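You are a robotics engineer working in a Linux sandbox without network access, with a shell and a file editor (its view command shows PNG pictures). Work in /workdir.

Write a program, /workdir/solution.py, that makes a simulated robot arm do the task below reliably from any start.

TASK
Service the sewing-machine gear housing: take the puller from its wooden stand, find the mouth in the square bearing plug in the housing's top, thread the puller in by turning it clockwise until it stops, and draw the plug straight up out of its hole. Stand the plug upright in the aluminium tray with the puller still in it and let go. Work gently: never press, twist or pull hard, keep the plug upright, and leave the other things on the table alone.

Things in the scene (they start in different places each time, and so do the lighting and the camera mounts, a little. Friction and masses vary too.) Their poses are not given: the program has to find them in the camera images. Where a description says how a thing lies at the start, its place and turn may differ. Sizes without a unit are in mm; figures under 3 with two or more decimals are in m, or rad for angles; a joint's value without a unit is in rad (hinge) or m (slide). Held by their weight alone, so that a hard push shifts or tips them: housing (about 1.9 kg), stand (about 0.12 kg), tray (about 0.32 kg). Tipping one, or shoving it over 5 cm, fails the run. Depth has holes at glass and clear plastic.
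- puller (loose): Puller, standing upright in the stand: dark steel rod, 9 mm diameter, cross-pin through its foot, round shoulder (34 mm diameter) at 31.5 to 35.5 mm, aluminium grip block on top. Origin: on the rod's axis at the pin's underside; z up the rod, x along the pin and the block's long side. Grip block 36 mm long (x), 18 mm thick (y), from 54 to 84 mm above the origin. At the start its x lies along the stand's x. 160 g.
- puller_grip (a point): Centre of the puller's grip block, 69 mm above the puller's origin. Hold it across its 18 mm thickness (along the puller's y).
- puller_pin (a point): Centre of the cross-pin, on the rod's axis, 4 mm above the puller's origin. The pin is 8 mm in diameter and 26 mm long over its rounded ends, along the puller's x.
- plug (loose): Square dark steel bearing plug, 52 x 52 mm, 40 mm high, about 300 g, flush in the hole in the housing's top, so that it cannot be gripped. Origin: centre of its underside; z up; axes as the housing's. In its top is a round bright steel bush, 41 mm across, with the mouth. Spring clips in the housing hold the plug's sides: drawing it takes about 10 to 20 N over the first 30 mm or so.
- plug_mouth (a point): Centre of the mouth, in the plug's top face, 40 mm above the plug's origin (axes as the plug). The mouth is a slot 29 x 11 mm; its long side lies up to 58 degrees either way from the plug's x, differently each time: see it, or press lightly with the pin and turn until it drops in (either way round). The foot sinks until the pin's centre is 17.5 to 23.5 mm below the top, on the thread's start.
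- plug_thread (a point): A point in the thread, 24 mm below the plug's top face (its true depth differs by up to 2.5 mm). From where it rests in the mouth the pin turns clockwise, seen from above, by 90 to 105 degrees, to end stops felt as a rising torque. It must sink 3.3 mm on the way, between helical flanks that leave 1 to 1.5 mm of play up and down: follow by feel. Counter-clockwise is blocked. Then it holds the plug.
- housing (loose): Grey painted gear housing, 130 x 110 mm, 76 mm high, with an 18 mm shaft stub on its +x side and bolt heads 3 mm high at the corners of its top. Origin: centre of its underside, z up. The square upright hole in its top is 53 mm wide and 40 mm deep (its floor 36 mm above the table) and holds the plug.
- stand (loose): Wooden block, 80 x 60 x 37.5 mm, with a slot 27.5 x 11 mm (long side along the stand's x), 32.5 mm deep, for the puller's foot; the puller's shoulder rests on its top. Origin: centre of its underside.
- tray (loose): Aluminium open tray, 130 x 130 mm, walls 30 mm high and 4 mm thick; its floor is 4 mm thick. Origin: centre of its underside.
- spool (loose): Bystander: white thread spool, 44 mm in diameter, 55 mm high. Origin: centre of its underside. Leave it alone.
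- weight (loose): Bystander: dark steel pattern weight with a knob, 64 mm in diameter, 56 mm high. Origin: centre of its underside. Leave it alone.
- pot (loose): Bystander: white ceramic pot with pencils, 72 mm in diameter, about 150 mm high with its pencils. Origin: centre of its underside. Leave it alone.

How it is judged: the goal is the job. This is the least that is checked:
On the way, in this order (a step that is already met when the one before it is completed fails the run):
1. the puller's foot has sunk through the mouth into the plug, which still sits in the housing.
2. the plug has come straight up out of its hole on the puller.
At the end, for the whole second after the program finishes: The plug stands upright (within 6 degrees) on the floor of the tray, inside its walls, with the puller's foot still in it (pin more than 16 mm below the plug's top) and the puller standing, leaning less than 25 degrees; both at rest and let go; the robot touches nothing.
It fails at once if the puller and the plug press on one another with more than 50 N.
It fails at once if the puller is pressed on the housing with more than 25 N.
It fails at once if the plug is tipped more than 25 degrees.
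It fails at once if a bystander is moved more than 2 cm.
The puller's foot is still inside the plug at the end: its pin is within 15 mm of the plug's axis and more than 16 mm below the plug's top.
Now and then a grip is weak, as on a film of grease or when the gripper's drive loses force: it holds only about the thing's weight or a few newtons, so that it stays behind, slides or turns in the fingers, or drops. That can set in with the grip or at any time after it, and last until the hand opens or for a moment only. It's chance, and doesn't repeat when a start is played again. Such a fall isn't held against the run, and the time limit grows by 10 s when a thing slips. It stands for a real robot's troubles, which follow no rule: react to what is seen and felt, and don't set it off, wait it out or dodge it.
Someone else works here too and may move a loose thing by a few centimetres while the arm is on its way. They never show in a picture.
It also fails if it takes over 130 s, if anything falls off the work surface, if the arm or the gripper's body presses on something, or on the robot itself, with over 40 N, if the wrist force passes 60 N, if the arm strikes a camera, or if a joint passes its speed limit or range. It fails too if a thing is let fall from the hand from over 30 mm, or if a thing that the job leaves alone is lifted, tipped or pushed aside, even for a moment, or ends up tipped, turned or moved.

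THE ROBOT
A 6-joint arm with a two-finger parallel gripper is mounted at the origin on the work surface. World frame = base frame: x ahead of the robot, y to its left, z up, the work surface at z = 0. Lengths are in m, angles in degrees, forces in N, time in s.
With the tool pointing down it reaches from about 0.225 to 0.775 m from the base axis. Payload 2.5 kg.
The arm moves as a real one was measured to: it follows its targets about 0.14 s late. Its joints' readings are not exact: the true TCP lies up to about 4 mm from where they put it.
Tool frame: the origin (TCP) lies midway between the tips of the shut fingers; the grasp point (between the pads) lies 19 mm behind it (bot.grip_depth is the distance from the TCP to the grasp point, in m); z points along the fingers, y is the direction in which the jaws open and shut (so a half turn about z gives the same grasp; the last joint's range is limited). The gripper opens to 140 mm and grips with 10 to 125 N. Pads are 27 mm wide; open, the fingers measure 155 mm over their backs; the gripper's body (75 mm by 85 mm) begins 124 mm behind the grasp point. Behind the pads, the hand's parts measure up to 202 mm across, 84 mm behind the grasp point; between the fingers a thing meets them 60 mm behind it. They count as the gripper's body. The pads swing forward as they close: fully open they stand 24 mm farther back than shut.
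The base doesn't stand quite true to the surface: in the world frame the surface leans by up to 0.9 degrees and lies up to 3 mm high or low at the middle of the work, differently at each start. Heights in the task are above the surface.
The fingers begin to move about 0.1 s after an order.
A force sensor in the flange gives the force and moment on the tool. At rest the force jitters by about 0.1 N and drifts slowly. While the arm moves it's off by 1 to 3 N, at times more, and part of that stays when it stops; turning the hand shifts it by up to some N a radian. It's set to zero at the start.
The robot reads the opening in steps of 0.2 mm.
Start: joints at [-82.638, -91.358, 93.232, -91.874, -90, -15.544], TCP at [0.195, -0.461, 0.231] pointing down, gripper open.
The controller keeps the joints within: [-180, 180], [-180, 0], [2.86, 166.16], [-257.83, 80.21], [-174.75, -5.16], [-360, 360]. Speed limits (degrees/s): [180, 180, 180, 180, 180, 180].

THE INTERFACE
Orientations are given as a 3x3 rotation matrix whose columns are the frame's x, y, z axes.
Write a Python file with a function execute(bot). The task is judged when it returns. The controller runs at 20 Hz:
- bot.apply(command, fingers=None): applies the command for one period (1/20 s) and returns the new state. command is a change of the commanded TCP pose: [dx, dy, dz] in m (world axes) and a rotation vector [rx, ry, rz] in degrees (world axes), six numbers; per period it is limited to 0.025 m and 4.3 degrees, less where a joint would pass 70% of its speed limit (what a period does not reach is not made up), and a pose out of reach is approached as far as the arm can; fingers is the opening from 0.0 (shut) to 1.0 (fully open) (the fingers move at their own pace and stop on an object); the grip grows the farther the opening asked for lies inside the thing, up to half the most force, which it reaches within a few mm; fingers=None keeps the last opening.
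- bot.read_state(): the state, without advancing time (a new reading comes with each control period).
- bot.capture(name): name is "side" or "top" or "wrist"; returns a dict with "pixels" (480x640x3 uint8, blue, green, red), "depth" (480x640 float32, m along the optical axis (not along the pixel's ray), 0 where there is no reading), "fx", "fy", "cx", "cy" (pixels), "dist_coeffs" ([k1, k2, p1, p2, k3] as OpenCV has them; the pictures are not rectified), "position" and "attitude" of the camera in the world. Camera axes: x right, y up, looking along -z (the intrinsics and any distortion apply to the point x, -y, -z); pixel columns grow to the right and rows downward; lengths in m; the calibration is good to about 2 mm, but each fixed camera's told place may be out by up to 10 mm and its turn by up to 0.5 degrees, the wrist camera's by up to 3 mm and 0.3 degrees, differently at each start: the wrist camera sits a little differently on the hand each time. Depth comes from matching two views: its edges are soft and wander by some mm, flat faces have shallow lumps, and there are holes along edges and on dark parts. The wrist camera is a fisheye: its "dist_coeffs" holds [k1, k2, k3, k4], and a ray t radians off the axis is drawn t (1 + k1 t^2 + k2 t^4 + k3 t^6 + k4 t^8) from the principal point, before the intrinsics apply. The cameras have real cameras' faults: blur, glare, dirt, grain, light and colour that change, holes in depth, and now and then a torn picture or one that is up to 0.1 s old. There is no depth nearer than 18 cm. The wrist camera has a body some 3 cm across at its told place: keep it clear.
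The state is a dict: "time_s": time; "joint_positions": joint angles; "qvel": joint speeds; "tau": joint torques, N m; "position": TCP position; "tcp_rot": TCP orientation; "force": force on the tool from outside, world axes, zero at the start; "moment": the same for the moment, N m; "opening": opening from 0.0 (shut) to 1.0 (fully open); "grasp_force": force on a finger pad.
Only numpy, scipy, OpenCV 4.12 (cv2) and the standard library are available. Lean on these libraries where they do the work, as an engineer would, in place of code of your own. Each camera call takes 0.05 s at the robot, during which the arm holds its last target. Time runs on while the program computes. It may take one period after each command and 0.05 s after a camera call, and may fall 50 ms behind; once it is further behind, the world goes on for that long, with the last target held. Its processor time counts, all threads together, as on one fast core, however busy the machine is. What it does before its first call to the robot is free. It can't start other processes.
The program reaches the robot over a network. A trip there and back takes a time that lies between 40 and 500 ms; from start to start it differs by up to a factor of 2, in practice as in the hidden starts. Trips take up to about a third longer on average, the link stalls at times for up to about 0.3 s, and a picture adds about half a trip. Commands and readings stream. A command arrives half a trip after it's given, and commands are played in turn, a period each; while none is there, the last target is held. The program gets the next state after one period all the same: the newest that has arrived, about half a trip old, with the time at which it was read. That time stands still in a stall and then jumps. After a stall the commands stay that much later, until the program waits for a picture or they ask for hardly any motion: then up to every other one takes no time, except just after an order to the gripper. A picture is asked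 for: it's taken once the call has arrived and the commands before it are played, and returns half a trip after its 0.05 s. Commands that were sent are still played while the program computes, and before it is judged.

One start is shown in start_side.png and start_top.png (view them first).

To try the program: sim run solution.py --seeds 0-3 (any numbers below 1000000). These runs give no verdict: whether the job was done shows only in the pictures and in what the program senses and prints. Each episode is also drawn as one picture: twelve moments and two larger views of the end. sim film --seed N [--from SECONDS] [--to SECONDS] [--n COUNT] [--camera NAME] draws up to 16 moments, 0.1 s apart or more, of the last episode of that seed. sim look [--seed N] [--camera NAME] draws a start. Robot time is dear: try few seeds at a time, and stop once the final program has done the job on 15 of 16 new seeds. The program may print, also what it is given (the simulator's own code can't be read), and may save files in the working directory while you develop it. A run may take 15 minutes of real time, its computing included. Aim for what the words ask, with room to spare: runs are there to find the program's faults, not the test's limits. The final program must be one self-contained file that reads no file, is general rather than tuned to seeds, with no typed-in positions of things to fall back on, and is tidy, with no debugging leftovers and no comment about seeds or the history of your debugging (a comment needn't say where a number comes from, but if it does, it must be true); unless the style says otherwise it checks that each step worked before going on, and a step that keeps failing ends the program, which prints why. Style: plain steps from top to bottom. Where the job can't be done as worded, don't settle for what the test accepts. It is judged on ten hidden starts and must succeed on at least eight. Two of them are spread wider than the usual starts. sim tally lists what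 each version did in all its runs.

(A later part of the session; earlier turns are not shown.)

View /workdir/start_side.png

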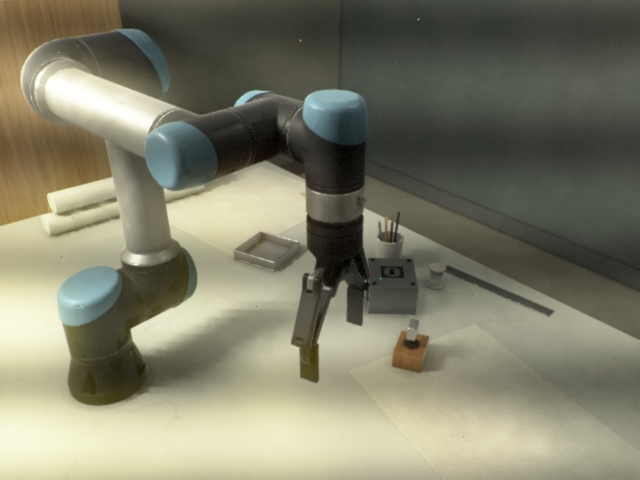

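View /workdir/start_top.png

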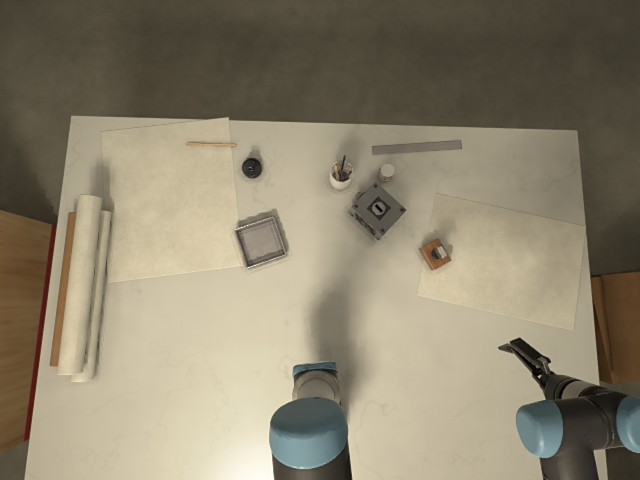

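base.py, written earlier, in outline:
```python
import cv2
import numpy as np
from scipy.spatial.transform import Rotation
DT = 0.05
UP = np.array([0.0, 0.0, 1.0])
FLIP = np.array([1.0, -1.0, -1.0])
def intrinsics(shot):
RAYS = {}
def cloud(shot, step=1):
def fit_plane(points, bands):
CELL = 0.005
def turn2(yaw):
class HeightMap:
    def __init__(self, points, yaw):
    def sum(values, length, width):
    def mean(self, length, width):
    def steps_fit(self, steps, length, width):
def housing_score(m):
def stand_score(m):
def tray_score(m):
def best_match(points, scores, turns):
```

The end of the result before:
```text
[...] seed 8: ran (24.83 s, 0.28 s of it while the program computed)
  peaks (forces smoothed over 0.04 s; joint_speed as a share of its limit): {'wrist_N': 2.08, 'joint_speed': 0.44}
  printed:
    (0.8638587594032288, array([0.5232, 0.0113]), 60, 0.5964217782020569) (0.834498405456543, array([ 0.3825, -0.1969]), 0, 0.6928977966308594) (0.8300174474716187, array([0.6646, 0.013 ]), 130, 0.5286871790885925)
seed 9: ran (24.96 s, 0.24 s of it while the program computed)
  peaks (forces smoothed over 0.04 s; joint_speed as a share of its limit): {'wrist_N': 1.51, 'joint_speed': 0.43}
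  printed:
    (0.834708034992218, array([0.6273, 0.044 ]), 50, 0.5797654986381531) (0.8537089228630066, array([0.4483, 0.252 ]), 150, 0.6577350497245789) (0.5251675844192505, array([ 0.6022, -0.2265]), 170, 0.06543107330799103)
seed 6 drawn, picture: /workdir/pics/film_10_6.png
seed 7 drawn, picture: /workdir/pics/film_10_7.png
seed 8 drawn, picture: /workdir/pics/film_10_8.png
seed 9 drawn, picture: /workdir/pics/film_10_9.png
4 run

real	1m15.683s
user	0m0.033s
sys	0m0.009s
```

```bash
cd /workdir; cat > v2.py <<'E'
from base import *
import pickle,glob
for i,f in enumerate(sorted(glob.glob('d/ex_*'))):
    D=pickle.load(open(f,'rb'));print(f,D['sv'][0])
    I=[c['pixels'] for t,c,s in D['shots']]
    d=D['shots'][1][1]['depth'];im=cv2.applyColorMap(np.clip((d-.25)/.25*255,0,255).astype(np.uint8),cv2.COLORMAP_TURBO);im[d==0]=0
    I.append(im)
    cv2.imwrite(f'w{i}.png',np.vstack([np.hstack(I[k:k+3]) for k in (0,3,6)]))
E
python3 v2.py
```

View /workdir/w0.png

View /workdir/w3.png

```text
d/ex_1799216970233.pkl (0.8638587594032288, array([0.52321018, 0.01134041]), 60, 0.5964217782020569)
d/ex_1799216970816.pkl (0.834708034992218, array([0.62733819, 0.04395078]), 50, 0.5797654986381531)
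d/ex_1799216971240.pkl (0.8498485684394836, array([0.56318256, 0.1365288 ]), 40, 0.5542491674423218)
d/ex_1799216977891.pkl (0.8580003976821899, array([0.48784627, 0.04089696]), 40, 0.5434059500694275)
```

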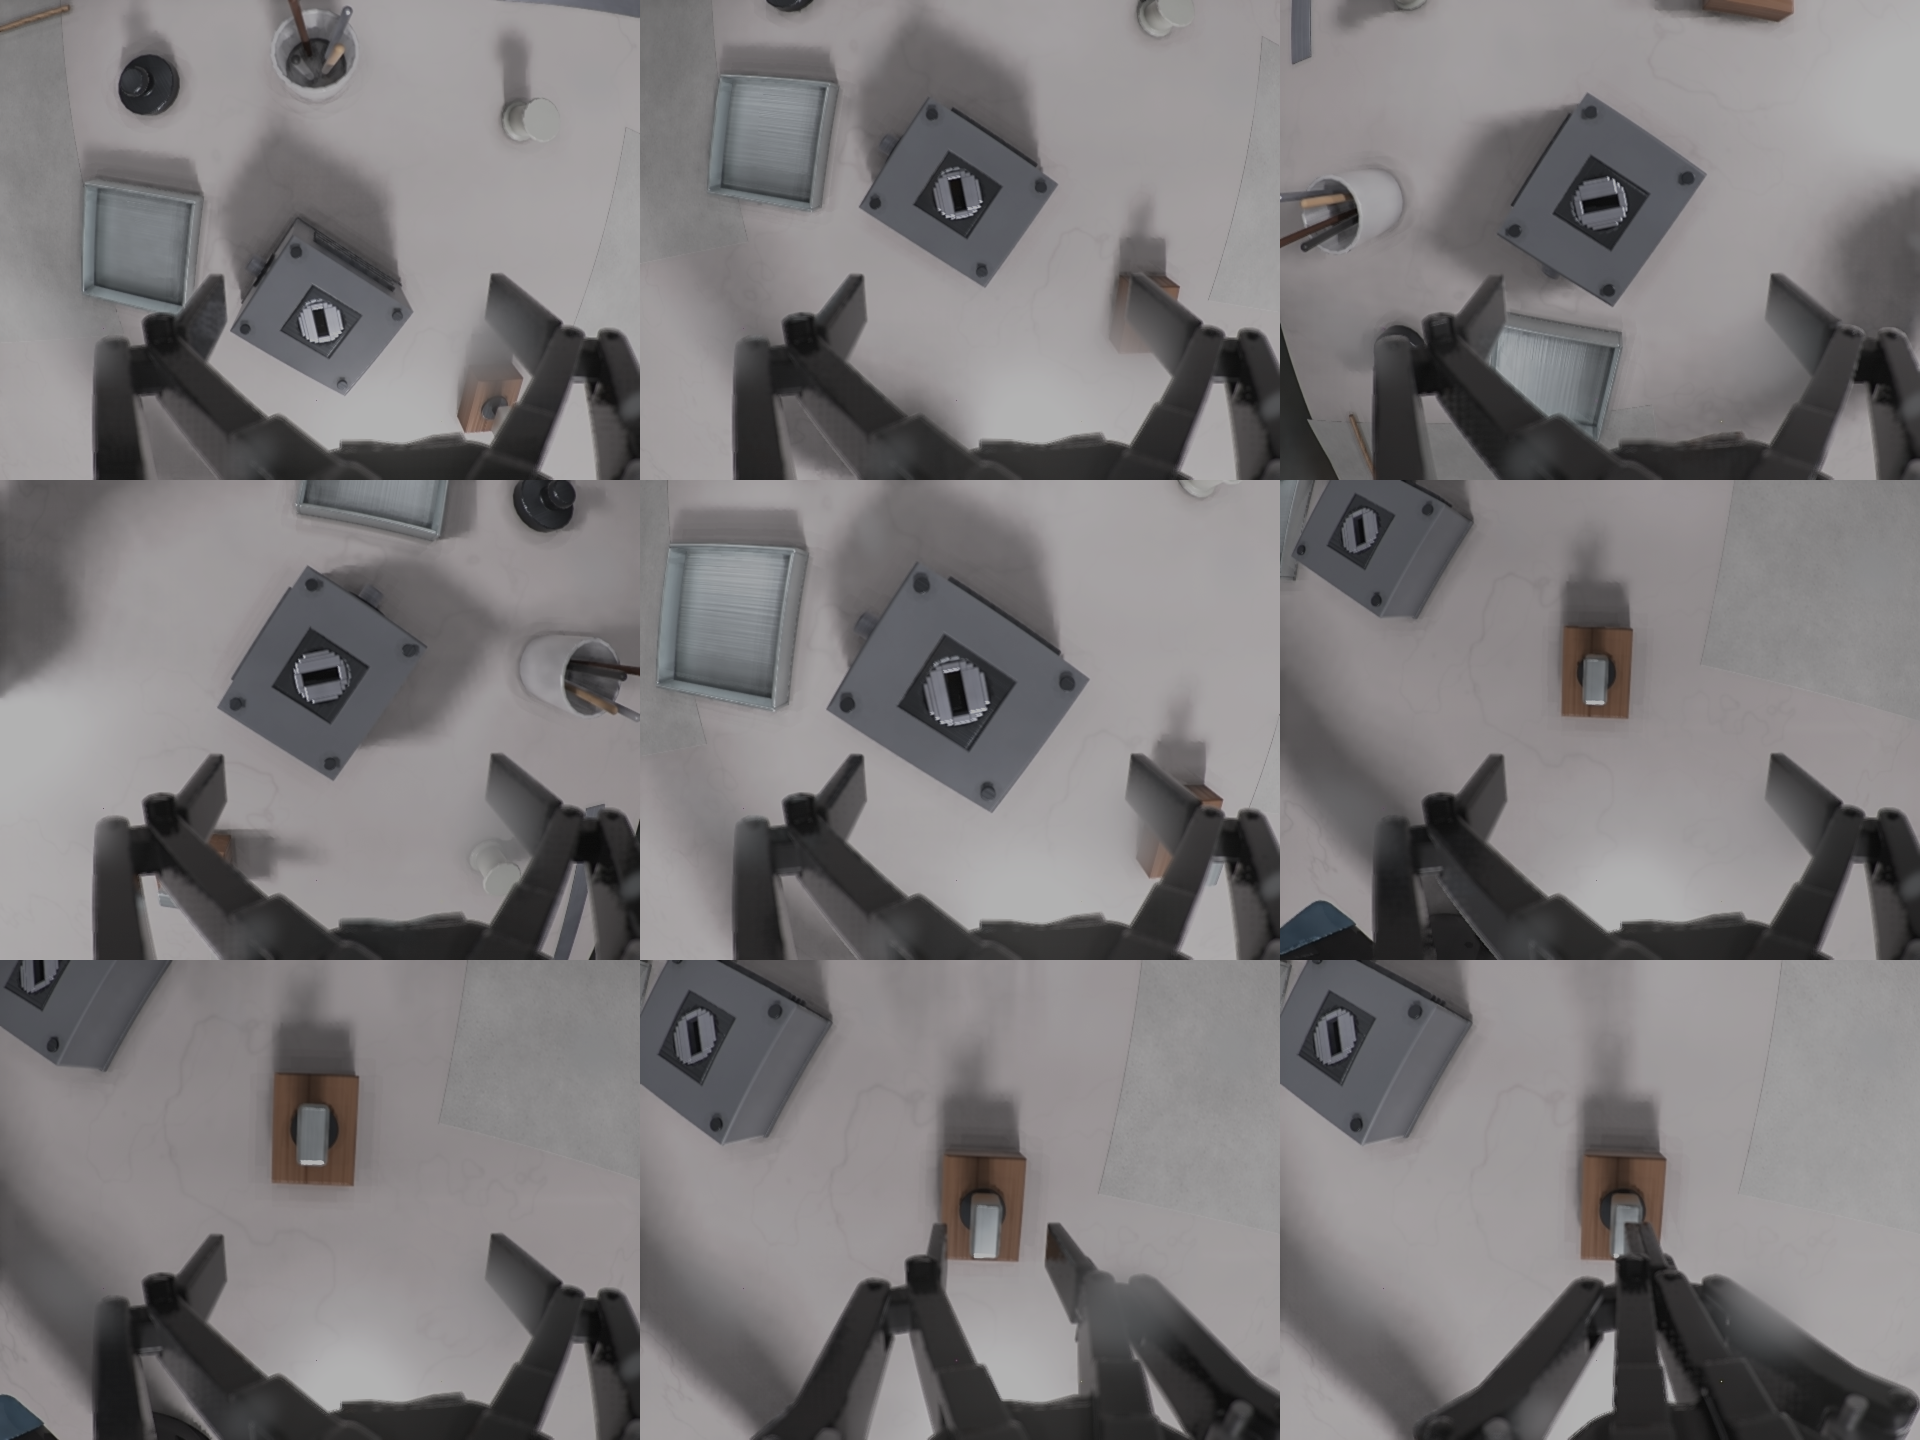

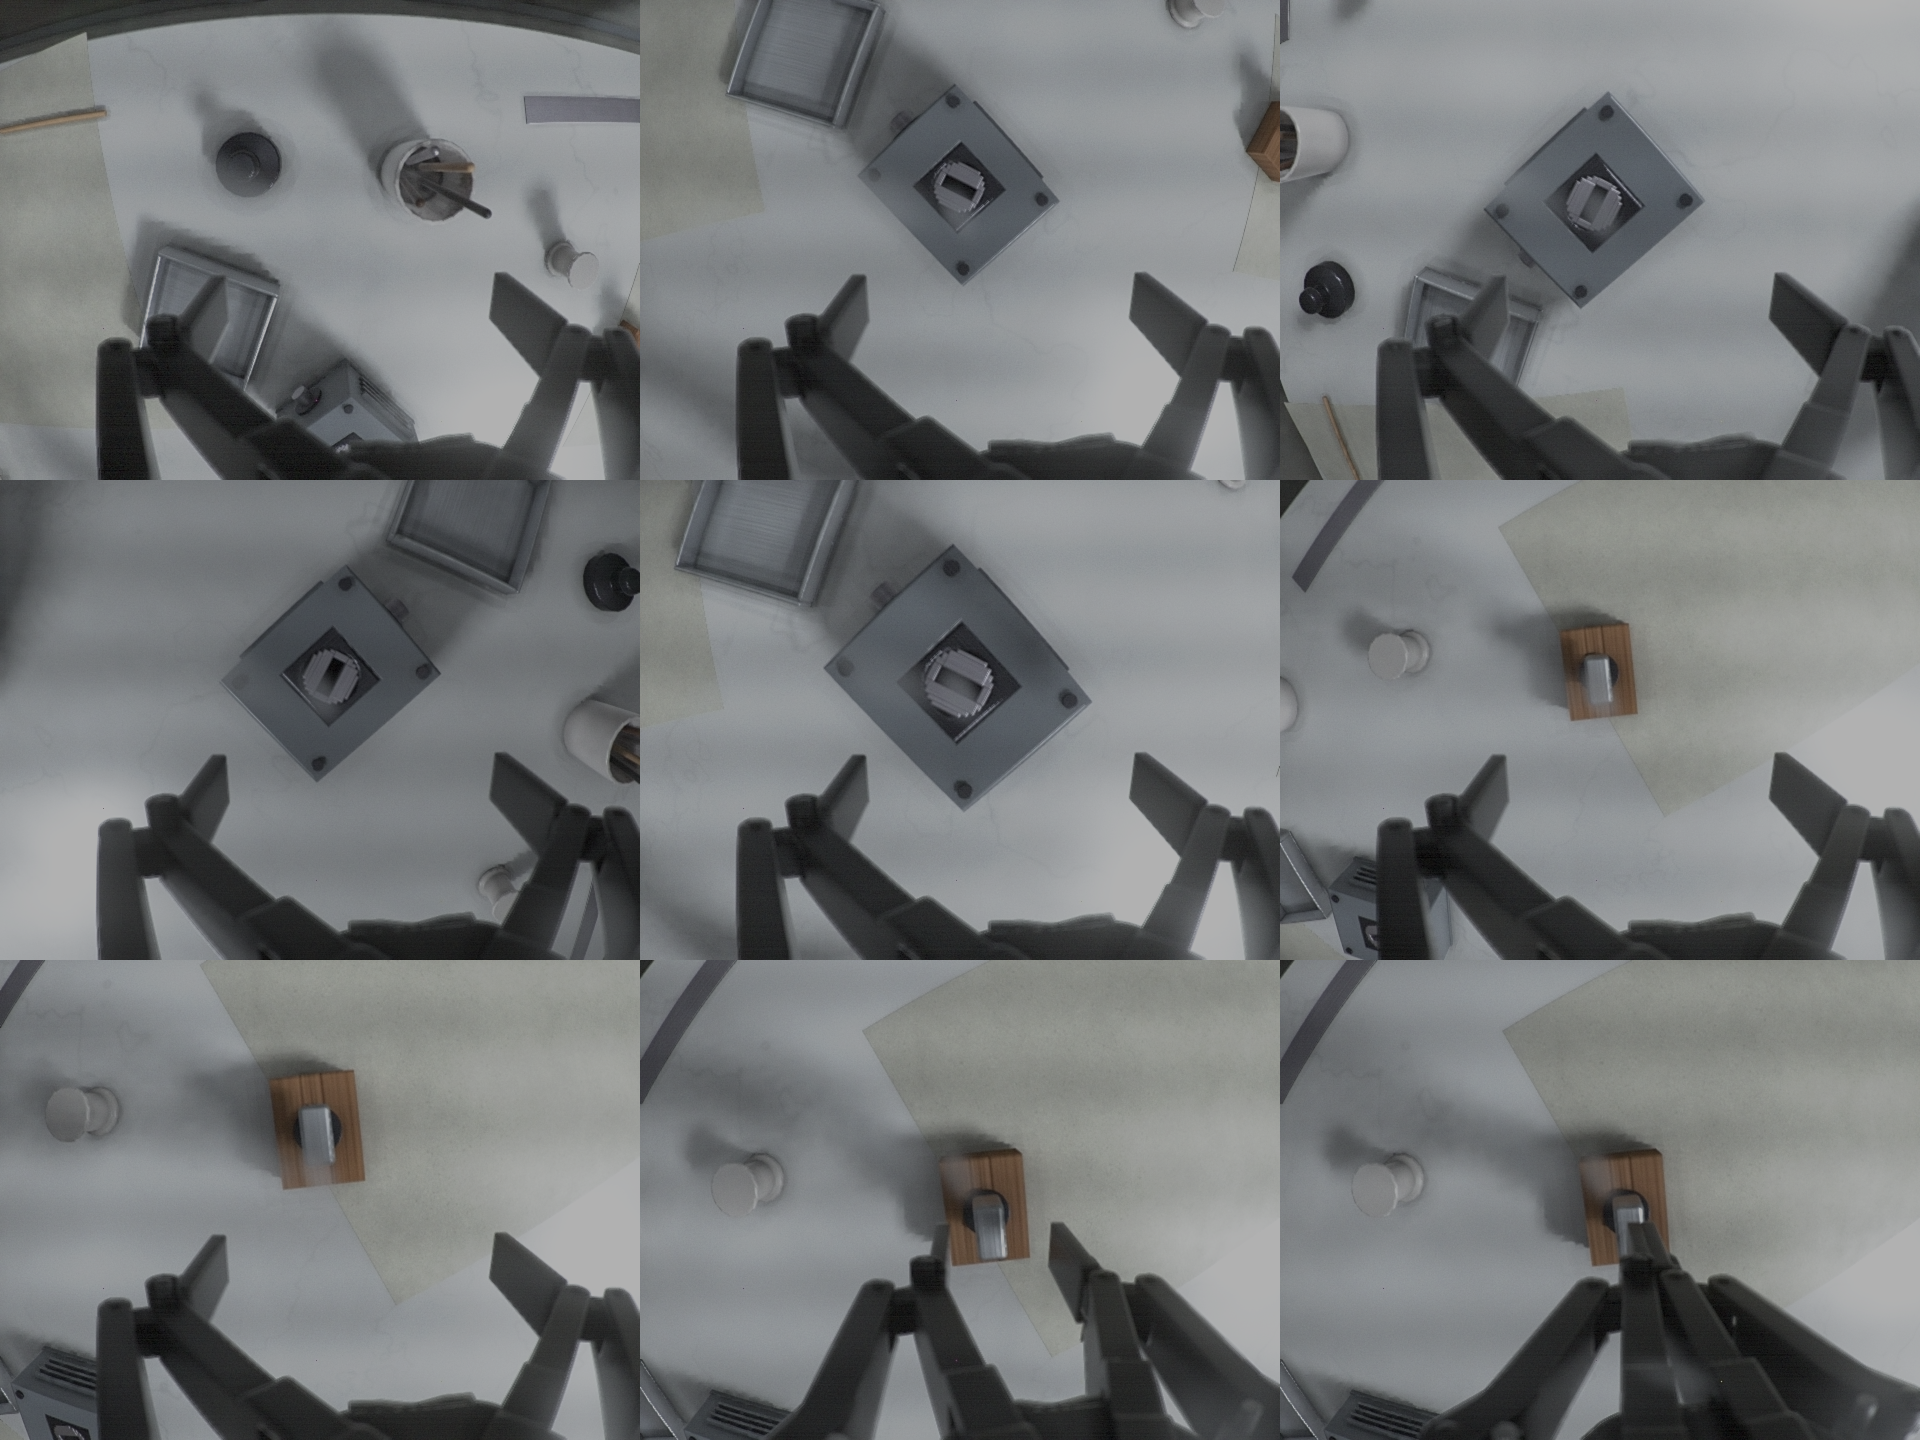

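```bash
cd /workdir; cat >> base.py <<'E'

def project(shot, points):
    local = (points - shot["position"]) @ shot["attitude"] * FLIP
    rays = (local[:, :2] / local[:, 2:])[:, None]
    return cv2.fisheye.distortPoints(rays, intrinsics(shot), np.asarray(shot["dist_coeffs"], float))[:, 0]
E
cat > v3.py <<'E'
from base import *
import pickle,glob
np.set_printoptions(precision=4,suppress=True)
def ortho(c,xy,z,half,res):
    g=np.arange(-half,half,res);X,Y=np.meshgrid(-g,-g,indexing='ij')
    uv=project(c,np.c_[X.ravel()+xy[0],Y.ravel()+xy[1],np.full(X.size,z)]).reshape(*X.shape,2).astype(np.float32)
    return cv2.remap(c['pixels'],uv,None,cv2.INTER_CUBIC)
rows=[];dd=[]
for i,f in enumerate(sorted(glob.glob('d/ex_*'))):
    D=pickle.load(open(f,'rb'));H,S,T=D['sv'];row=[];dr=[]
    for k,(t,c,s) in enumerate(D['shots']):
        P=cloud(c,2);pl=fit_plane(P,(.02,.008,.004));h=P[:,2]-P[:,:2]@pl[:2]-pl[2]
        xy=(H if k<5 else S)[1];r=np.linalg.norm(P[:,:2]-xy,axis=1)
        m=(r>.03)&(r<.05)&(abs(h-.076)<.01) if k<5 else (r>.02)&(r<.028)&(abs(h-.0375)<.01)
        zt=pl@[*xy,1]
        print(i,t,pl,'table %.4f top %.4f'%(zt,np.median(h[m]) if m.any() else 0), s['tcp_rot'].T@(c['position']-s['position']),s['force'],s['moment'])
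        if k in(2,3,4): row.append(ortho(c,xy,zt+.076,.05,.00025))
        if k in(6,7): row.append(ortho(c,xy,zt+.0375,.05,.00025))
        if k in(1,4,6):
            d=c['depth'];P=cloud(c);z=np.zeros(d.shape);z[d>0]=P[:,2]-P[:,:2]@pl[:2]-pl[2]
            im=cv2.applyColorMap(np.clip((z+.01)/.11*255,0,255).astype(np.uint8),cv2.COLORMAP_TURBO);im[d==0]=0;dr.append(im)
    rows.append(np.hstack(row));dd.append(np.hstack(dr))
cv2.imwrite('m.png',np.vstack(rows));cv2.imwrite('m2.png',cv2.resize(np.vstack(dd),None,fx=.7,fy=.7))
E
python3 v3.py
```

View /workdir/m.png

View /workdir/m2.png

```text
0 tray [-0.0018 -0.0055  0.0043] table 0.0033 top 0.0754 [ 0.0792 -0.0197 -0.2236] [ 4.6579  0.5839 -0.0644] [ 0.0052 -0.0127 -0.0531]
0 high [-0.0004 -0.0059  0.0037] table 0.0034 top 0.0756 [ 0.0796 -0.02   -0.2237] [5.3179 0.175  0.2866] [ 0.001  -0.0125 -0.0481]
0 housing [-0.0027  0.0005  0.0048] table 0.0034 top 0.0756 [ 0.0795 -0.0201 -0.2236] [-0.9844  1.1431  0.3898] [ 0.0151 -0.0165  0.0241]
0 housing [ 0.0034 -0.0036  0.0011] table 0.0029 top 0.0758 [ 0.0795 -0.0199 -0.2236] [ 5.894   6.4477 -0.4442] [ 0.0137 -0.0169  0.0195]
0 housing [ 0.     -0.0045  0.0033] table 0.0033 top 0.0755 [ 0.0795 -0.02   -0.2239] [4.4217 0.7065 0.794 ] [ 0.0126 -0.0001 -0.0574]
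0 stand [-0.002  -0.01    0.0028] table 0.0040 top 0.0374 [ 0.0797 -0.0203 -0.2236] [4.8123 0.3433 0.1422] [ 0.0008 -0.0044 -0.0508]
0 stand [-0.0022 -0.0103  0.0027] table 0.0039 top 0.0371 [ 0.0796 -0.02   -0.2237] [4.6575 0.1428 0.1149] [ 0.0112 -0.0051 -0.0452]
0 stand [-0.0021 -0.0099  0.0028] table 0.0040 top 0.0371 [ 0.0793 -0.02   -0.2236] [ 4.5724  0.1966 -0.1995] [ 0.0002 -0.0107 -0.0472]
0 shut [-0.002  -0.0098  0.0028] table 0.0039 top 0.0373 [ 0.0795 -0.02   -0.2236] [ 4.051   0.253  -0.2195] [ 0.004  -0.0014 -0.0441]
1 tray [-0.0031 -0.0122  0.0047] table 0.0022 top 0.0754 [ 0.0794 -0.02   -0.2236] [-0.8173  1.7688 -0.3074] [-0.0219 -0.0184 -0.0191]
1 high [-0.0018 -0.0089  0.0052] table 0.0037 top 0.0753 [ 0.0795 -0.02   -0.2236] [-0.8743  1.9695 -0.9742] [-0.0183 -0.0182 -0.0103]
1 housing [-0.0059 -0.0098  0.0074] table 0.0033 top 0.0756 [ 0.0795 -0.0201 -0.2236] [-1.1059 -1.7195 -0.4153] [ 0.0094 -0.0092 -0.0062]
1 housing [-0.0027 -0.0046  0.005 ] table 0.0031 top 0.0755 [ 0.0795 -0.02   -0.2236] [-4.2303  1.5094 -0.4787] [ 0.0139 -0.0553 -0.0848]
1 housing [-0.0027 -0.0098  0.0054] table 0.0033 top 0.0752 [ 0.0795 -0.02   -0.2237] [-1.2637  1.9995 -0.0312] [-0.0097 -0.0234 -0.0119]
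1 stand [-0.0019 -0.0064  0.0065] table 0.0040 top 0.0367 [ 0.0796 -0.02   -0.2236] [ 0.0103  0.407  -0.326 ] [ 0.0046 -0.0156  0.0056]
1 stand [-0.0017 -0.0061  0.0062] table 0.0039 top 0.0370 [ 0.0795 -0.02   -0.2237] [-0.3123  1.5258  0.048 ] [ 0.0033 -0.0105 -0.0007]
1 stand [-0.0024 -0.0059  0.0061] table 0.0035 top 0.0370 [ 0.0791 -0.0199 -0.2235] [-0.4917  1.7348 -0.544 ] [-0.0091 -0.0184  0.002 ]
1 shut [-0.0023 -0.006   0.0061] table 0.0035 top 0.0367 [ 0.0795 -0.02   -0.2236] [-0.6214  1.9475 -0.6601] [-0.0017 -0.0219  0.0009]
2 tray [ 0.0109  0.0135 -0.0018] table 0.0062 top 0.0754 [ 0.0795 -0.02   -0.2236] [-1.8262  0.656   0.4291] [0.0326 0.0281 0.0298]
2 high [ 0.0089  0.0115 -0.0008] table 0.0058 top 0.0756 [ 0.0794 -0.0201 -0.2236] [-2.0691  1.362  -0.1511] [0.0434 0.0322 0.0214]
2 housing [ 0.0107  0.0166 -0.0028] table 0.0055 top 0.0760 [ 0.0795 -0.0201 -0.2236] [ 0.2842 -0.805   0.1279] [-0.0109 -0.0141 -0.0077]
2 housing [ 0.0145  0.0091 -0.0041] table 0.0052 top 0.0760 [ 0.0795 -0.0199 -0.2236] [-4.1641 -1.0883 -0.1065] [-0.0154  0.0734  0.0406]
2 housing [ 0.0079  0.0123 -0.0003] table 0.0058 top 0.0756 [ 0.0795 -0.02   -0.2237] [-1.906   0.7589  0.4757] [0.0295 0.0354 0.0253]
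2 stand [ 0.0069  0.0044 -0.0028] table -0.0016 top 0.0370 [ 0.0795 -0.0201 -0.2236] [-1.4796  1.2843 -0.1933] [0.0246 0.036  0.0257]
2 stand [ 0.0071  0.0041 -0.003 ] table -0.0016 top 0.0371 [ 0.0795 -0.02   -0.2237] [-2.0755  0.9332 -0.1669] [0.0121 0.0495 0.0191]
2 stand [ 0.0072  0.0043 -0.0027] table -0.0014 top 0.0371 [ 0.0793 -0.02   -0.2236] [-2.0279  0.8397  0.1278] [0.0158 0.047  0.0223]
2 shut [ 0.0073  0.0044 -0.0028] table -0.0014 top 0.0371 [ 0.0795 -0.02   -0.2236] [-2.0708  0.7262  0.3446] [0.0182 0.0322 0.0147]
3 tray [-0.0073  0.0028  0.0105] table 0.0070 top 0.0000 [ 0.0795 -0.02   -0.2236] [-3.8869 -0.5473  0.19  ] [-0.0146  0.0921 -0.0894]
3 high [-0.0049  0.0025  0.0097] table 0.0074 top 0.0757 [ 0.0796 -0.02   -0.2236] [-3.5617 -0.8627 -0.1117] [-0.0174  0.0946 -0.0766]
3 housing [-0.0045  0.0034  0.0093] table 0.0072 top 0.0760 [ 0.0795 -0.0201 -0.2236] [ 0.4597 -1.2796 -0.0429] [-0.0273 -0.0201  0.0253]
3 housing [-0.0055  0.0005  0.0097] table 0.0071 top 0.0759 [ 0.0795 -0.02   -0.2236] [-3.6471 -4.384  -0.0298] [-0.1191  0.0976 -0.1961]
3 housing [-0.004   0.0033  0.0092] table 0.0074 top 0.0757 [ 0.0795 -0.02   -0.2242] [-3.1504 -0.2923  0.7771] [-0.0171  0.106  -0.0853]
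3 stand [-0.0073 -0.0023  0.0094] table 0.0062 top 0.0369 [ 0.079  -0.0205 -0.2235] [-1.9086  1.0582 -0.2467] [ 0.0319  0.0408 -0.0386]
3 stand [-0.0074 -0.0028  0.0093] table 0.0062 top 0.0370 [ 0.0795 -0.02   -0.2237] [-1.5745  0.2128  0.6993] [ 0.0082  0.0433 -0.0186]
3 stand [-0.0071 -0.0024  0.0092] table 0.0061 top 0.0370 [ 0.0793 -0.02   -0.2235] [-2.0519  1.0441  0.6903] [ 0.0256  0.0778 -0.0416]
3 shut [-0.0071 -0.0024  0.0092] table 0.0061 top 0.0370 [ 0.0795 -0.02   -0.2236] [-1.952   0.8461  0.3875] [ 0.0199  0.0725 -0.0439]
```

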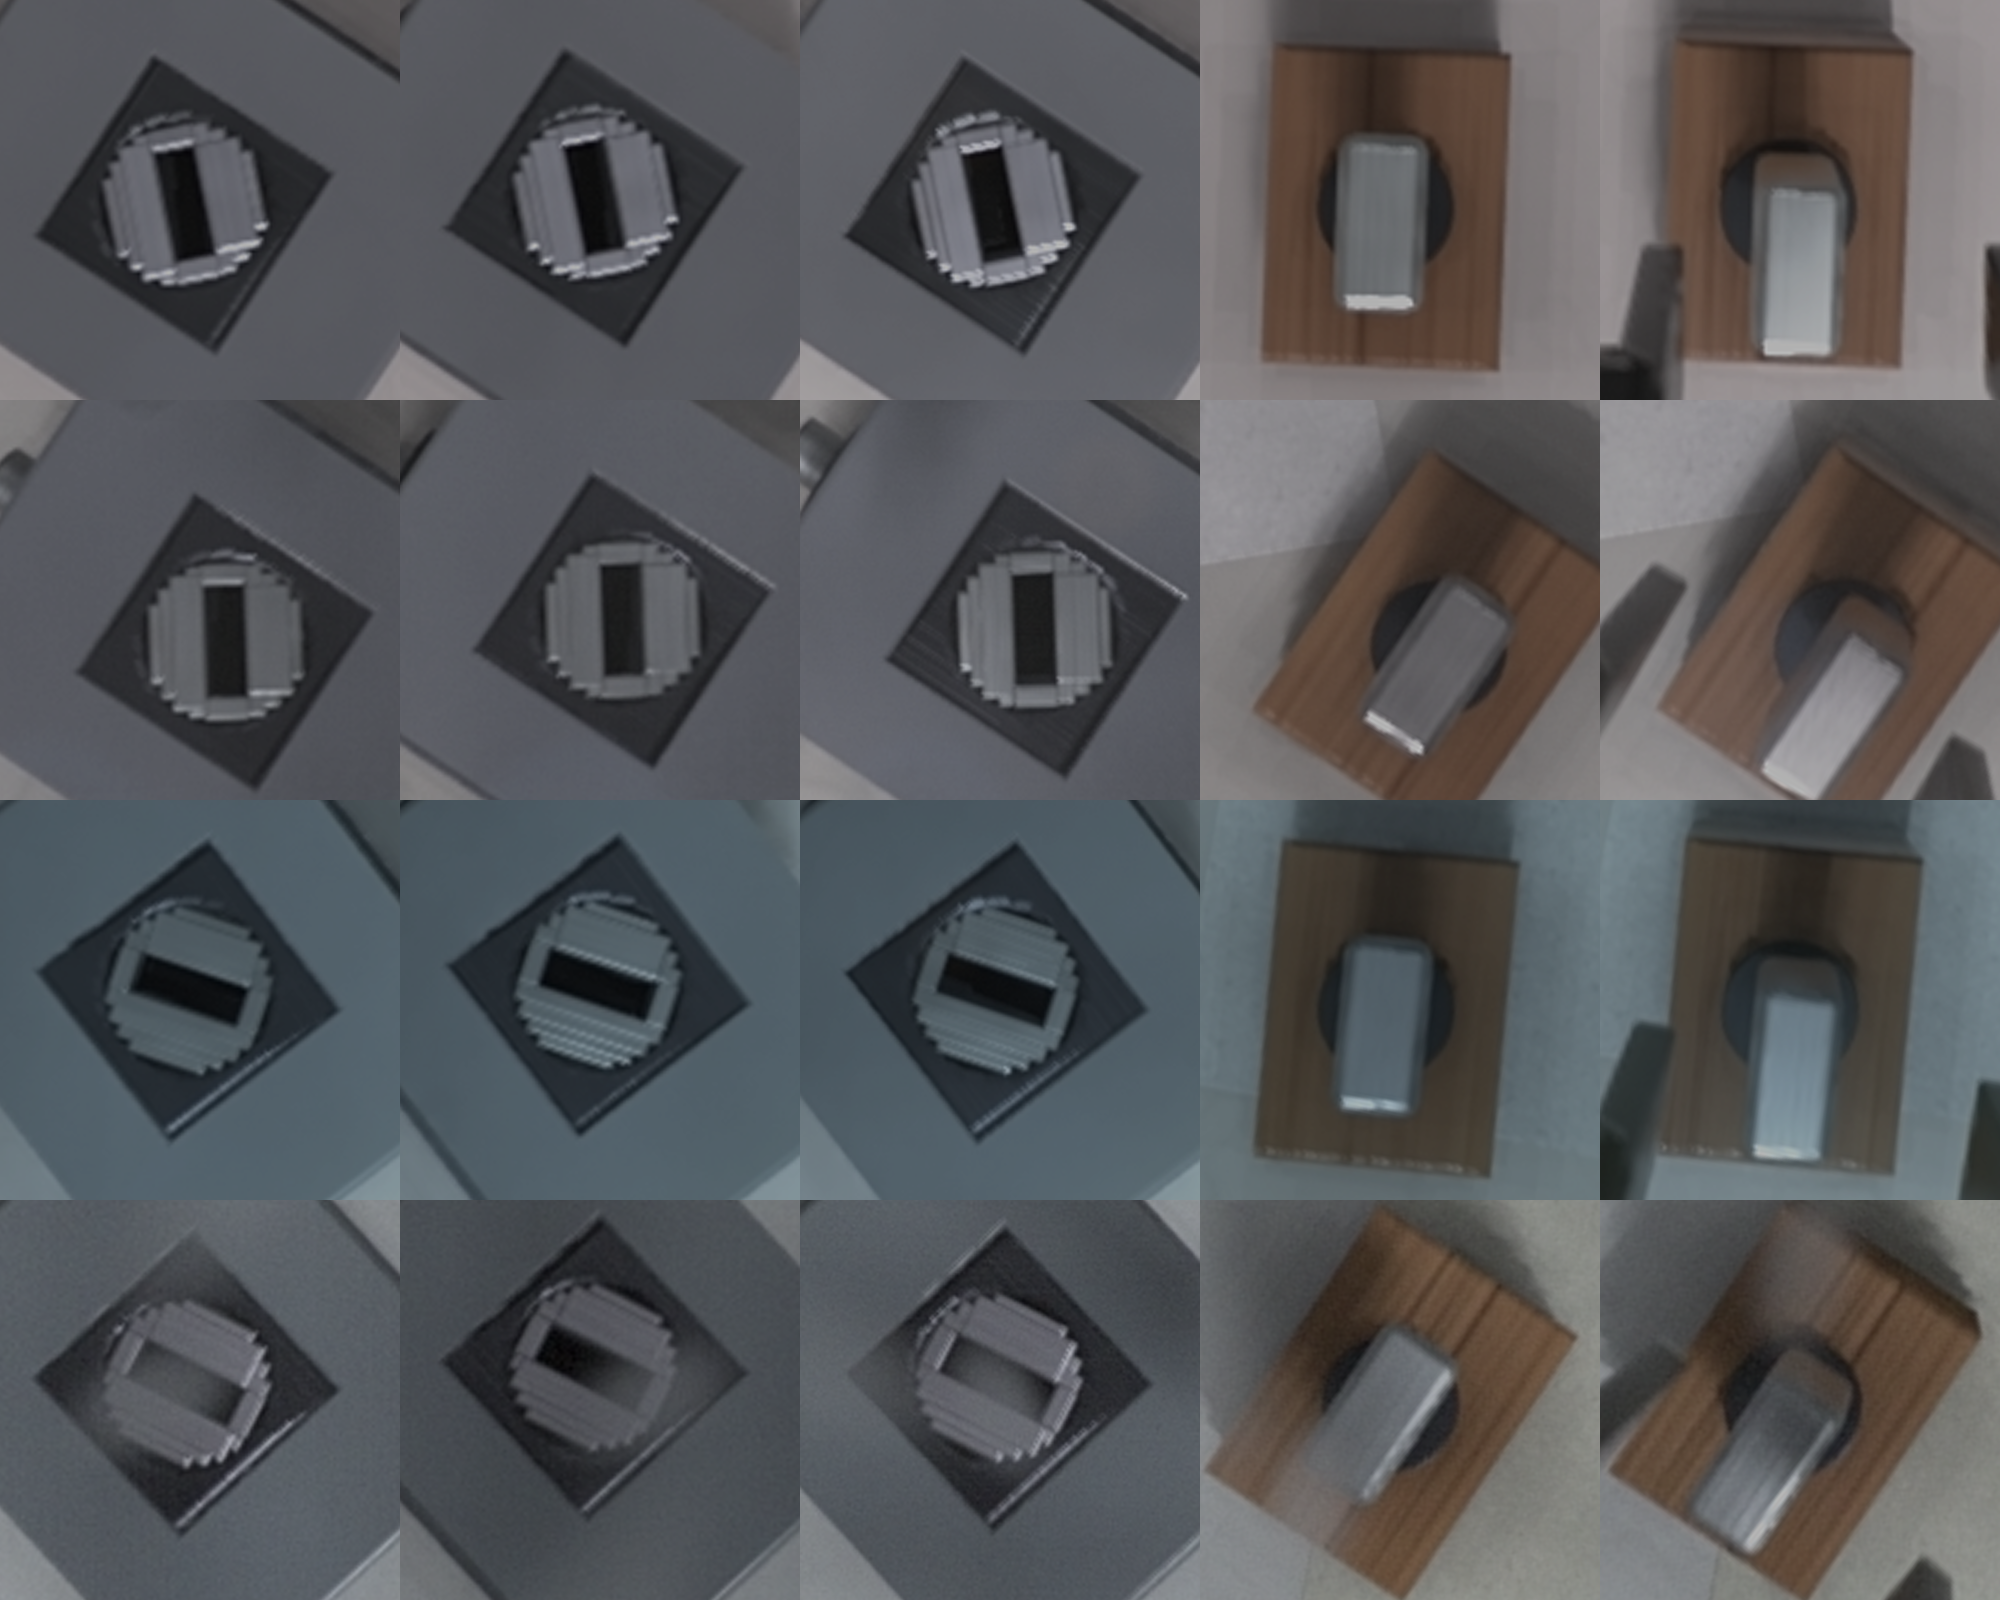

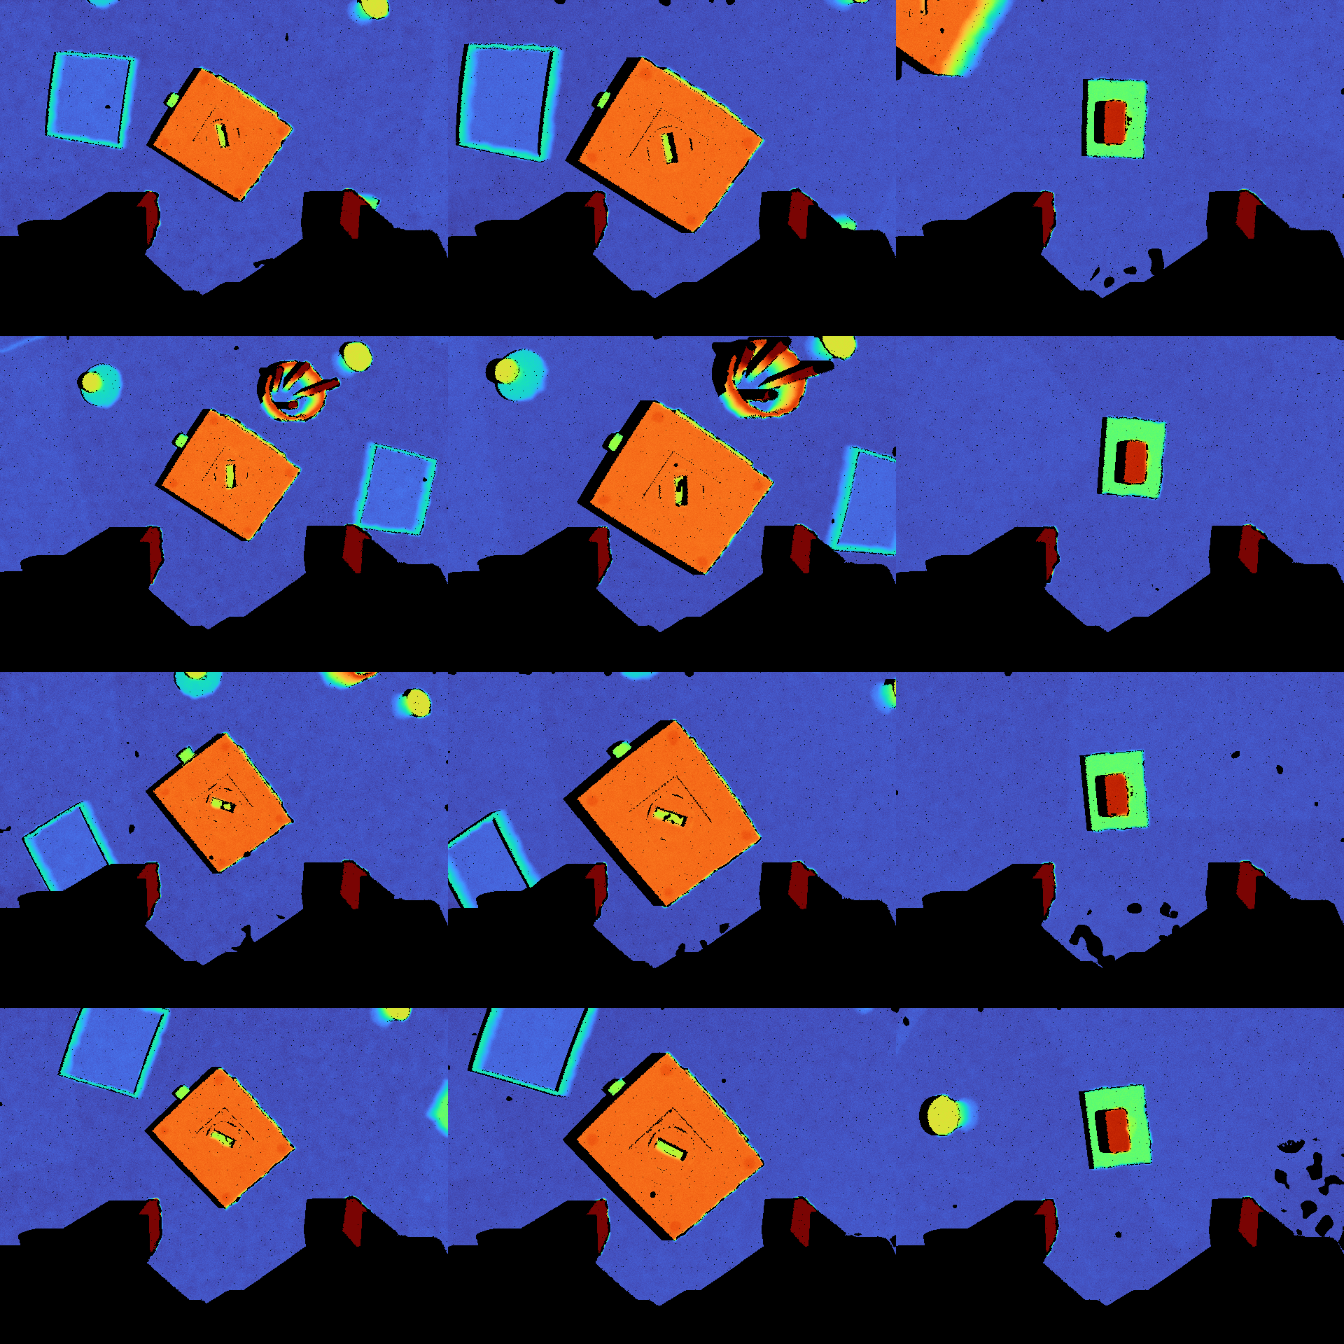

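```bash
cd /workdir; cat > p_vision.py <<'E'
"""Draw the bearing plug out of the gear housing with the puller and stand it in the tray.

Units are m, degrees, N and s. A yaw is the heading of a frame's x axis, seen from above.
"""
from collections import deque, namedtuple

import cv2
import numpy as np
from scipy.ndimage import map_coordinates
from scipy.optimize import minimize
from scipy.spatial.transform import Rotation

cv2.setNumThreads(1)

DT = 0.05
UP = np.array([0.0, 0.0, 1.0])

HOUSING_HEIGHT = 0.076
STAND_HEIGHT = 0.0375
PLUG_HEIGHT = 0.040
TRAY_FLOOR = 0.004
SHOULDER_UNDERSIDE = 0.0315     # this and the next two: above the puller's foot
BLOCK_CENTRE = 0.069
BLOCK_TOP = 0.084

Pose = namedtuple("Pose", "point yaw")


class Failure(Exception):
    """A step could not be done."""


def turn(yaw):
    c, s = np.cos(np.radians(yaw)), np.sin(np.radians(yaw))
    return np.array([[c, -s, 0], [s, c, 0], [0, 0, 1]])


def nearest_half_turn(yaw, wanted):
    return wanted + (yaw - wanted + 90) % 180 - 90


# ---------------------------------------------------------------- camera geometry

TO_OPENCV = np.array([1.0, -1.0, -1.0])
PIXEL_RAYS = {}


def lens(shot):
    matrix = np.array([[shot["fx"], 0, shot["cx"]], [0, shot["fy"], shot["cy"]], [0, 0, 1]])
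    return matrix, np.asarray(shot["dist_coeffs"], float)


def cloud(shot, stride):
    """The points in space of all pixels that have a depth."""
    key = (shot["fx"], stride)
    if key not in PIXEL_RAYS:
        v, u = np.mgrid[0:480:stride, 0:640:stride]
        pixels = np.stack([u, v], -1).astype(np.float32).reshape(-1, 1, 2)
        model = cv2.fisheye if len(shot["dist_coeffs"]) == 4 else cv2
        rays = model.undistortPoints(pixels, *lens(shot))[:, 0]
        PIXEL_RAYS[key] = np.c_[rays, np.ones(len(rays))] * TO_OPENCV
    depth = shot["depth"][::stride, ::stride].ravel()
    local = PIXEL_RAYS[key][depth > 0] * depth[depth > 0, None]
    return np.einsum("ij,nj->ni", shot["attitude"], local) + shot["position"]


def fit_table(points):
    """The table's plane as (a, b, c) of z = a x + b y + c."""
    points = points[::len(points) // 8000 + 1]
    design = np.c_[points[:, :2], np.ones(len(points))]
    plane = np.zeros(3)
    for band in (0.03, 0.012, 0.006, 0.003):
        near = np.abs(points[:, 2] - design @ plane) < band
        plane = np.linalg.lstsq(design[near], points[near, 2], rcond=None)[0]
    return plane


def table_height(plane, points):
    return plane[0] * points[..., 0] + plane[1] * points[..., 1] + plane[2]


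def distance_across(points, centre):
    return np.hypot(points[..., 0] - centre[0], points[..., 1] - centre[1])


# ---------------------------------------------------------------- finding things by their shape

CELL = 0.005


class HeightMap:
    """Heights above the table on a grid turned by yaw, with sums over a box about each cell."""

    def __init__(self, points, yaw):
        self.axes = turn(yaw)[:2, :2]
        x, y = (points[:, 0] * a + points[:, 1] * b for a, b in self.axes.T)
        self.corner = np.array([x.min(), y.min()])
        i, j = (((a - a.min()) / CELL).astype(int) for a in (x, y))
        rows, columns = i.max() + 1, j.max() + 1
        count, total = (
            cv2.GaussianBlur(np.bincount(i * columns + j, weights, rows * columns)
                             .reshape(rows, columns).astype(np.float32), (3, 3), 0.6)
            for weights in (None, points[:, 2]))
        self.known = (count > 0.15).astype(np.float32)
        self.height = self.known * total / np.maximum(count, 0.15)

    def place(self, cell):
        return np.r_[self.axes @ (self.corner + (np.array(cell) + 0.5) * CELL), 0]

    @staticmethod
    def sum(values, length, width):
        size = [2 * int(side / CELL / 2) + 1 for side in (width, length)]
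        return cv2.boxFilter(values, -1, size, normalize=False, borderType=cv2.BORDER_CONSTANT)

    def mean(self, length, width):
        return self.sum(self.height, length, width) / (self.sum(self.known, length, width) + 3)

    def stack_fit(self, boxes, window):
        """Near 1 where stacked boxes (length, width, top) explain the heights in a window."""
        overlap, energy, below = 0, 1e-9, 0
        for length, width, top in boxes:
            overlap = overlap + (top - below) * self.sum(self.height, length, width)
            energy = energy + (top ** 2 - below ** 2) * self.sum(self.known, length, width)
            below = top
        explained = 2 * overlap - self.sum(self.height ** 2, *window)
        return explained / np.maximum(energy, 0.7 * energy.max())


def housing_shape(grid):
    return grid.stack_fit([(0.125, 0.105, HOUSING_HEIGHT)], (0.155, 0.135))


def stand_shape(grid):
    return grid.stack_fit([(0.075, 0.055, STAND_HEIGHT), (0.035, 0.015, 0.085)], (0.105, 0.085))


def tray_shape(grid):
    """How far the lowest of four walls stands above the floor, in cm; tall things count against it."""
    strips = grid.mean(0.015, 0.115), grid.mean(0.115, 0.015)
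    walls = [(np.roll(strip, 12 * side, axis) + np.roll(strip, 13 * side, axis)) / 2
             for axis, strip in enumerate(strips) for side in (-1, 1)]
    floor = np.maximum(grid.mean(0.095, 0.095), TRAY_FLOOR / 2)
    tall_cells = grid.sum((grid.height > 0.033).astype(np.float32), 0.135, 0.135)
    return 100 * (np.min(walls, 0) - floor) - 0.05 * tall_cells


LEAST_SCORE = {housing_shape: 0.65, stand_shape: 0.55, tray_shape: 0.2}


def match_shapes(points, plane, shapes, yaws):
    """For each shape the pose of its underside's centre, or None if it is not there."""
    points = np.c_[points[:, :2], points[:, 2] - table_height(plane, points)]
    points = points[(points[:, 2] > -0.012) & (points[:, 2] < 0.1)]
    poses, best = [None] * len(shapes), [LEAST_SCORE[shape] for shape in shapes]
    if len(points) < 500:
        return poses
    for yaw in yaws:
        grid = HeightMap(points, yaw)
        for k, shape in enumerate(shapes):
            score = shape(grid)
            cell = np.unravel_index(np.argmax(score), score.shape)
            if score[cell] > best[k]:
                point = grid.place(cell)
                poses[k], best[k] = Pose(point + table_height(plane, point) * UP, yaw), score[cell]
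    print("scores", np.round(best, 2))  # DBG
    return poses


def find_near(shot, shape, guess):
    """Find a shape in a wrist picture, within a hand's breadth of where it was last seen."""
    points = cloud(shot, 2)
    near = points[distance_across(points, guess.point) < 0.17]
    return match_shapes(near, fit_table(points), [shape], guess.yaw + np.arange(-45, 46, 5))[0]


# ---------------------------------------------------------------- fitting edges in wrist pictures

def brightness(pixels):
    return np.log(pixels.mean(2) + 10)


def coolness(pixels):
    return np.log(pixels[..., 0] + 10) - np.log(pixels[..., 2] + 10)


def fit_rectangle(shot, feature, size, centre, yaws):
    """Pose of a level rectangle near centre, across whose outline the feature rises outward."""
    pitch, reach = 0.0005, 14
    half = int(np.hypot(*size) / 2 / pitch) + reach + 6
    plan = np.mgrid[-half:half + 1, -half:half + 1, 0:1].reshape(3, -1).T * pitch + centre
    local = np.einsum("nj,ji->ni", plan - shot["position"], shot["attitude"]) * TO_OPENCV
    pixels = cv2.fisheye.distortPoints((local[:, :2] / local[:, 2:])[:, None], *lens(shot))
    pixels = pixels.reshape(2 * half + 1, 2 * half + 1, 2).astype(np.float32)
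    view = cv2.remap(shot["pixels"], pixels, None, cv2.INTER_LINEAR).astype(np.float32)
    slopes = np.array(np.gradient(cv2.GaussianBlur(feature(view), (0, 0), 1.2)))
    # Compressed, so that glints don't outweigh edges dimmed by dirt on the lens.
    slopes /= np.sqrt(np.hypot(*slopes) + 0.005)

    outline, normals = [], []
    for normal in np.array([[1, 0], [0, 1], [-1, 0], [0, -1]]):
        along = np.linspace(-0.85, 0.85, int(abs(normal[::-1] @ size) / 0.0012))
        outline += [(normal + a * normal[::-1]) * size / 2 / pitch for a in along]
        normals += [normal] * len(along)
    outline, normals = np.transpose(outline), np.transpose(normals)

    def strength(shifts, yaw):
        axes = turn(yaw)[:2, :2]
        at = half + shifts[:, :, None] + (axes @ outline)[:, None]
        return sum(map_coordinates(slope, at, order=1) * normal
                   for slope, normal in zip(slopes, axes @ normals)).mean(1)

    shifts = np.mgrid[-reach:reach + 1:2, -reach:reach + 1:2].reshape(2, -1)
    coarse = np.array([strength(shifts, yaw) for yaw in yaws])
    i, j = np.unravel_index(np.argmax(coarse), coarse.shape)
    start = np.r_[shifts[:, j], yaws[i]].astype(float)
    fine = minimize(lambda q: -strength(q[:2, None], q[2])[0], start, method="Nelder-Mead",
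                    options={"initial_simplex": start + np.eye(4, 3), "xatol": 0.05})
    print("  edge", size, round(-fine.fun, 3), fine.x.round(2))  # DBG
    return Pose(centre + np.r_[fine.x[:2] * pitch, 0], fine.x[2]) if -fine.fun > 0.06 else None


def find_mouth(shot, housing):
    """The housing and its mouth, if the slot is seen in the middle of the plug's square."""
    housing = find_near(shot, housing_shape, housing)
    if housing is None:
        return None
    top = housing.point + HOUSING_HEIGHT * UP
    plug = fit_rectangle(shot, brightness, (0.053, 0.053), top, housing.yaw + np.arange(-8, 9, 2))
    slot = plug and fit_rectangle(shot, brightness, (0.029, 0.011), plug.point, np.arange(0, 180, 5))
    if slot is None or distance_across(slot.point, plug.point) > 0.0015:
        return None
    return (Pose(plug.point - HOUSING_HEIGHT * UP, plug.yaw),
            Pose((slot.point + plug.point) / 2, slot.yaw))


def find_stand(shot, stand):
    stand = find_near(shot, stand_shape, stand)
    top = stand and fit_rectangle(shot, coolness, (0.080, 0.060), stand.point + STAND_HEIGHT * UP,
                                  stand.yaw + np.arange(-14, 15, 2))
    return top and Pose(top.point - STAND_HEIGHT * UP, top.yaw)
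E
cat > t2.py <<'E'
from p_vision import *
import pickle,glob,time
np.set_printoptions(precision=4,suppress=True)
def sv(shots):
    points = np.vstack([cloud(s,1) for s in shots])
    r = distance_across(points,(0,0))
    points = points[(r > 0.18) & (r < 0.88) & (points[:, 0] > 0)]
    return match_shapes(points,fit_table(points),[housing_shape,stand_shape,tray_shape],range(0,180,10))
for f in sorted(glob.glob('d/start_*'))+sorted(glob.glob('d/ex_*')):
    D=pickle.load(open(f,'rb'));t=time.process_time()
    R=sv((D.get('top') or D['tops'])[:2]);print([r and tuple(r) for r in R],round(time.process_time()-t,2))
    if 'shots' in D:
        for k in (1,2,3,4): t=time.process_time();print(find_mouth(D['shots'][k][1],R[0])[1],round(time.process_time()-t,2))
        for k in (5,6,7): print(find_stand(D['shots'][k][1],R[1]))
        print(find_near(D['shots'][1][1],tray_shape,R[2]))
E
python3 t2.py
```

```text
scores [0.86 0.77 0.36]
[(array([0.4936, 0.0167, 0.0019]), 50), (array([0.5544, 0.2265, 0.0025]), 10), (array([ 0.4889, -0.263 ,  0.0021]), 170)] 1.06
scores [0.83 0.77 0.45]
[(array([ 0.6329,  0.1015, -0.0134]), 60), (array([ 0.4282, -0.3778, -0.0139]), 170), (array([ 0.5981,  0.298 , -0.0115]), 170)] 0.57
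scores [0.86 0.81 0.25]
[(array([0.538 , 0.0191, 0.0077]), 30), (array([0.5375, 0.3747, 0.0118]), 0), (array([ 0.6088, -0.2545,  0.005 ]), 20)] 0.68
scores [0.86 0.77 0.36]
[(array([ 0.5339, -0.0582,  0.0045]), 30), (array([0.5454, 0.4091, 0.0091]), 20), (array([ 0.5576, -0.3261,  0.0018]), 20)] 0.41
scores [0.84 0.81 0.52]
[(array([ 0.5584, -0.0728, -0.0102]), 30), (array([ 0.4825, -0.3463, -0.0088]), 0), (array([ 0.5868,  0.2377, -0.0111]), 20)] 0.51
scores [0.83 0.79 0.35]
[(array([ 0.5697,  0.1161, -0.0055]), 40), (array([ 0.4952, -0.3724, -0.012 ]), 170), (array([ 0.5023,  0.388 , -0.0018]), 170)] 0.49
scores [0.86 0.83 0.47]
[(array([0.5232, 0.0113, 0.0015]), 60), (array([ 0.3825, -0.1969,  0.0025]), 0), (array([0.5825, 0.2092, 0.0009]), 170)] 1.11
scores [0.74]
  edge (0.053, 0.053) 0.202 [  4.51 -14.02  56.65]
  edge (0.029, 0.011) 0.486 [-4.36 -5.68 11.44]
Traceback (most recent call last):
  File "/workdir/t2.py", line 13, in <module>
    for k in (1,2,3,4): t=time.process_time();print(find_mouth(D['shots'][k][1],R[0])[1],round(time.process_time()-t,2))
                                                    ~~~~~~~~~~~~~~~~~~~~~~~~~~~~~~~~~^^^
TypeError: 'NoneType' object is not subscriptable
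```

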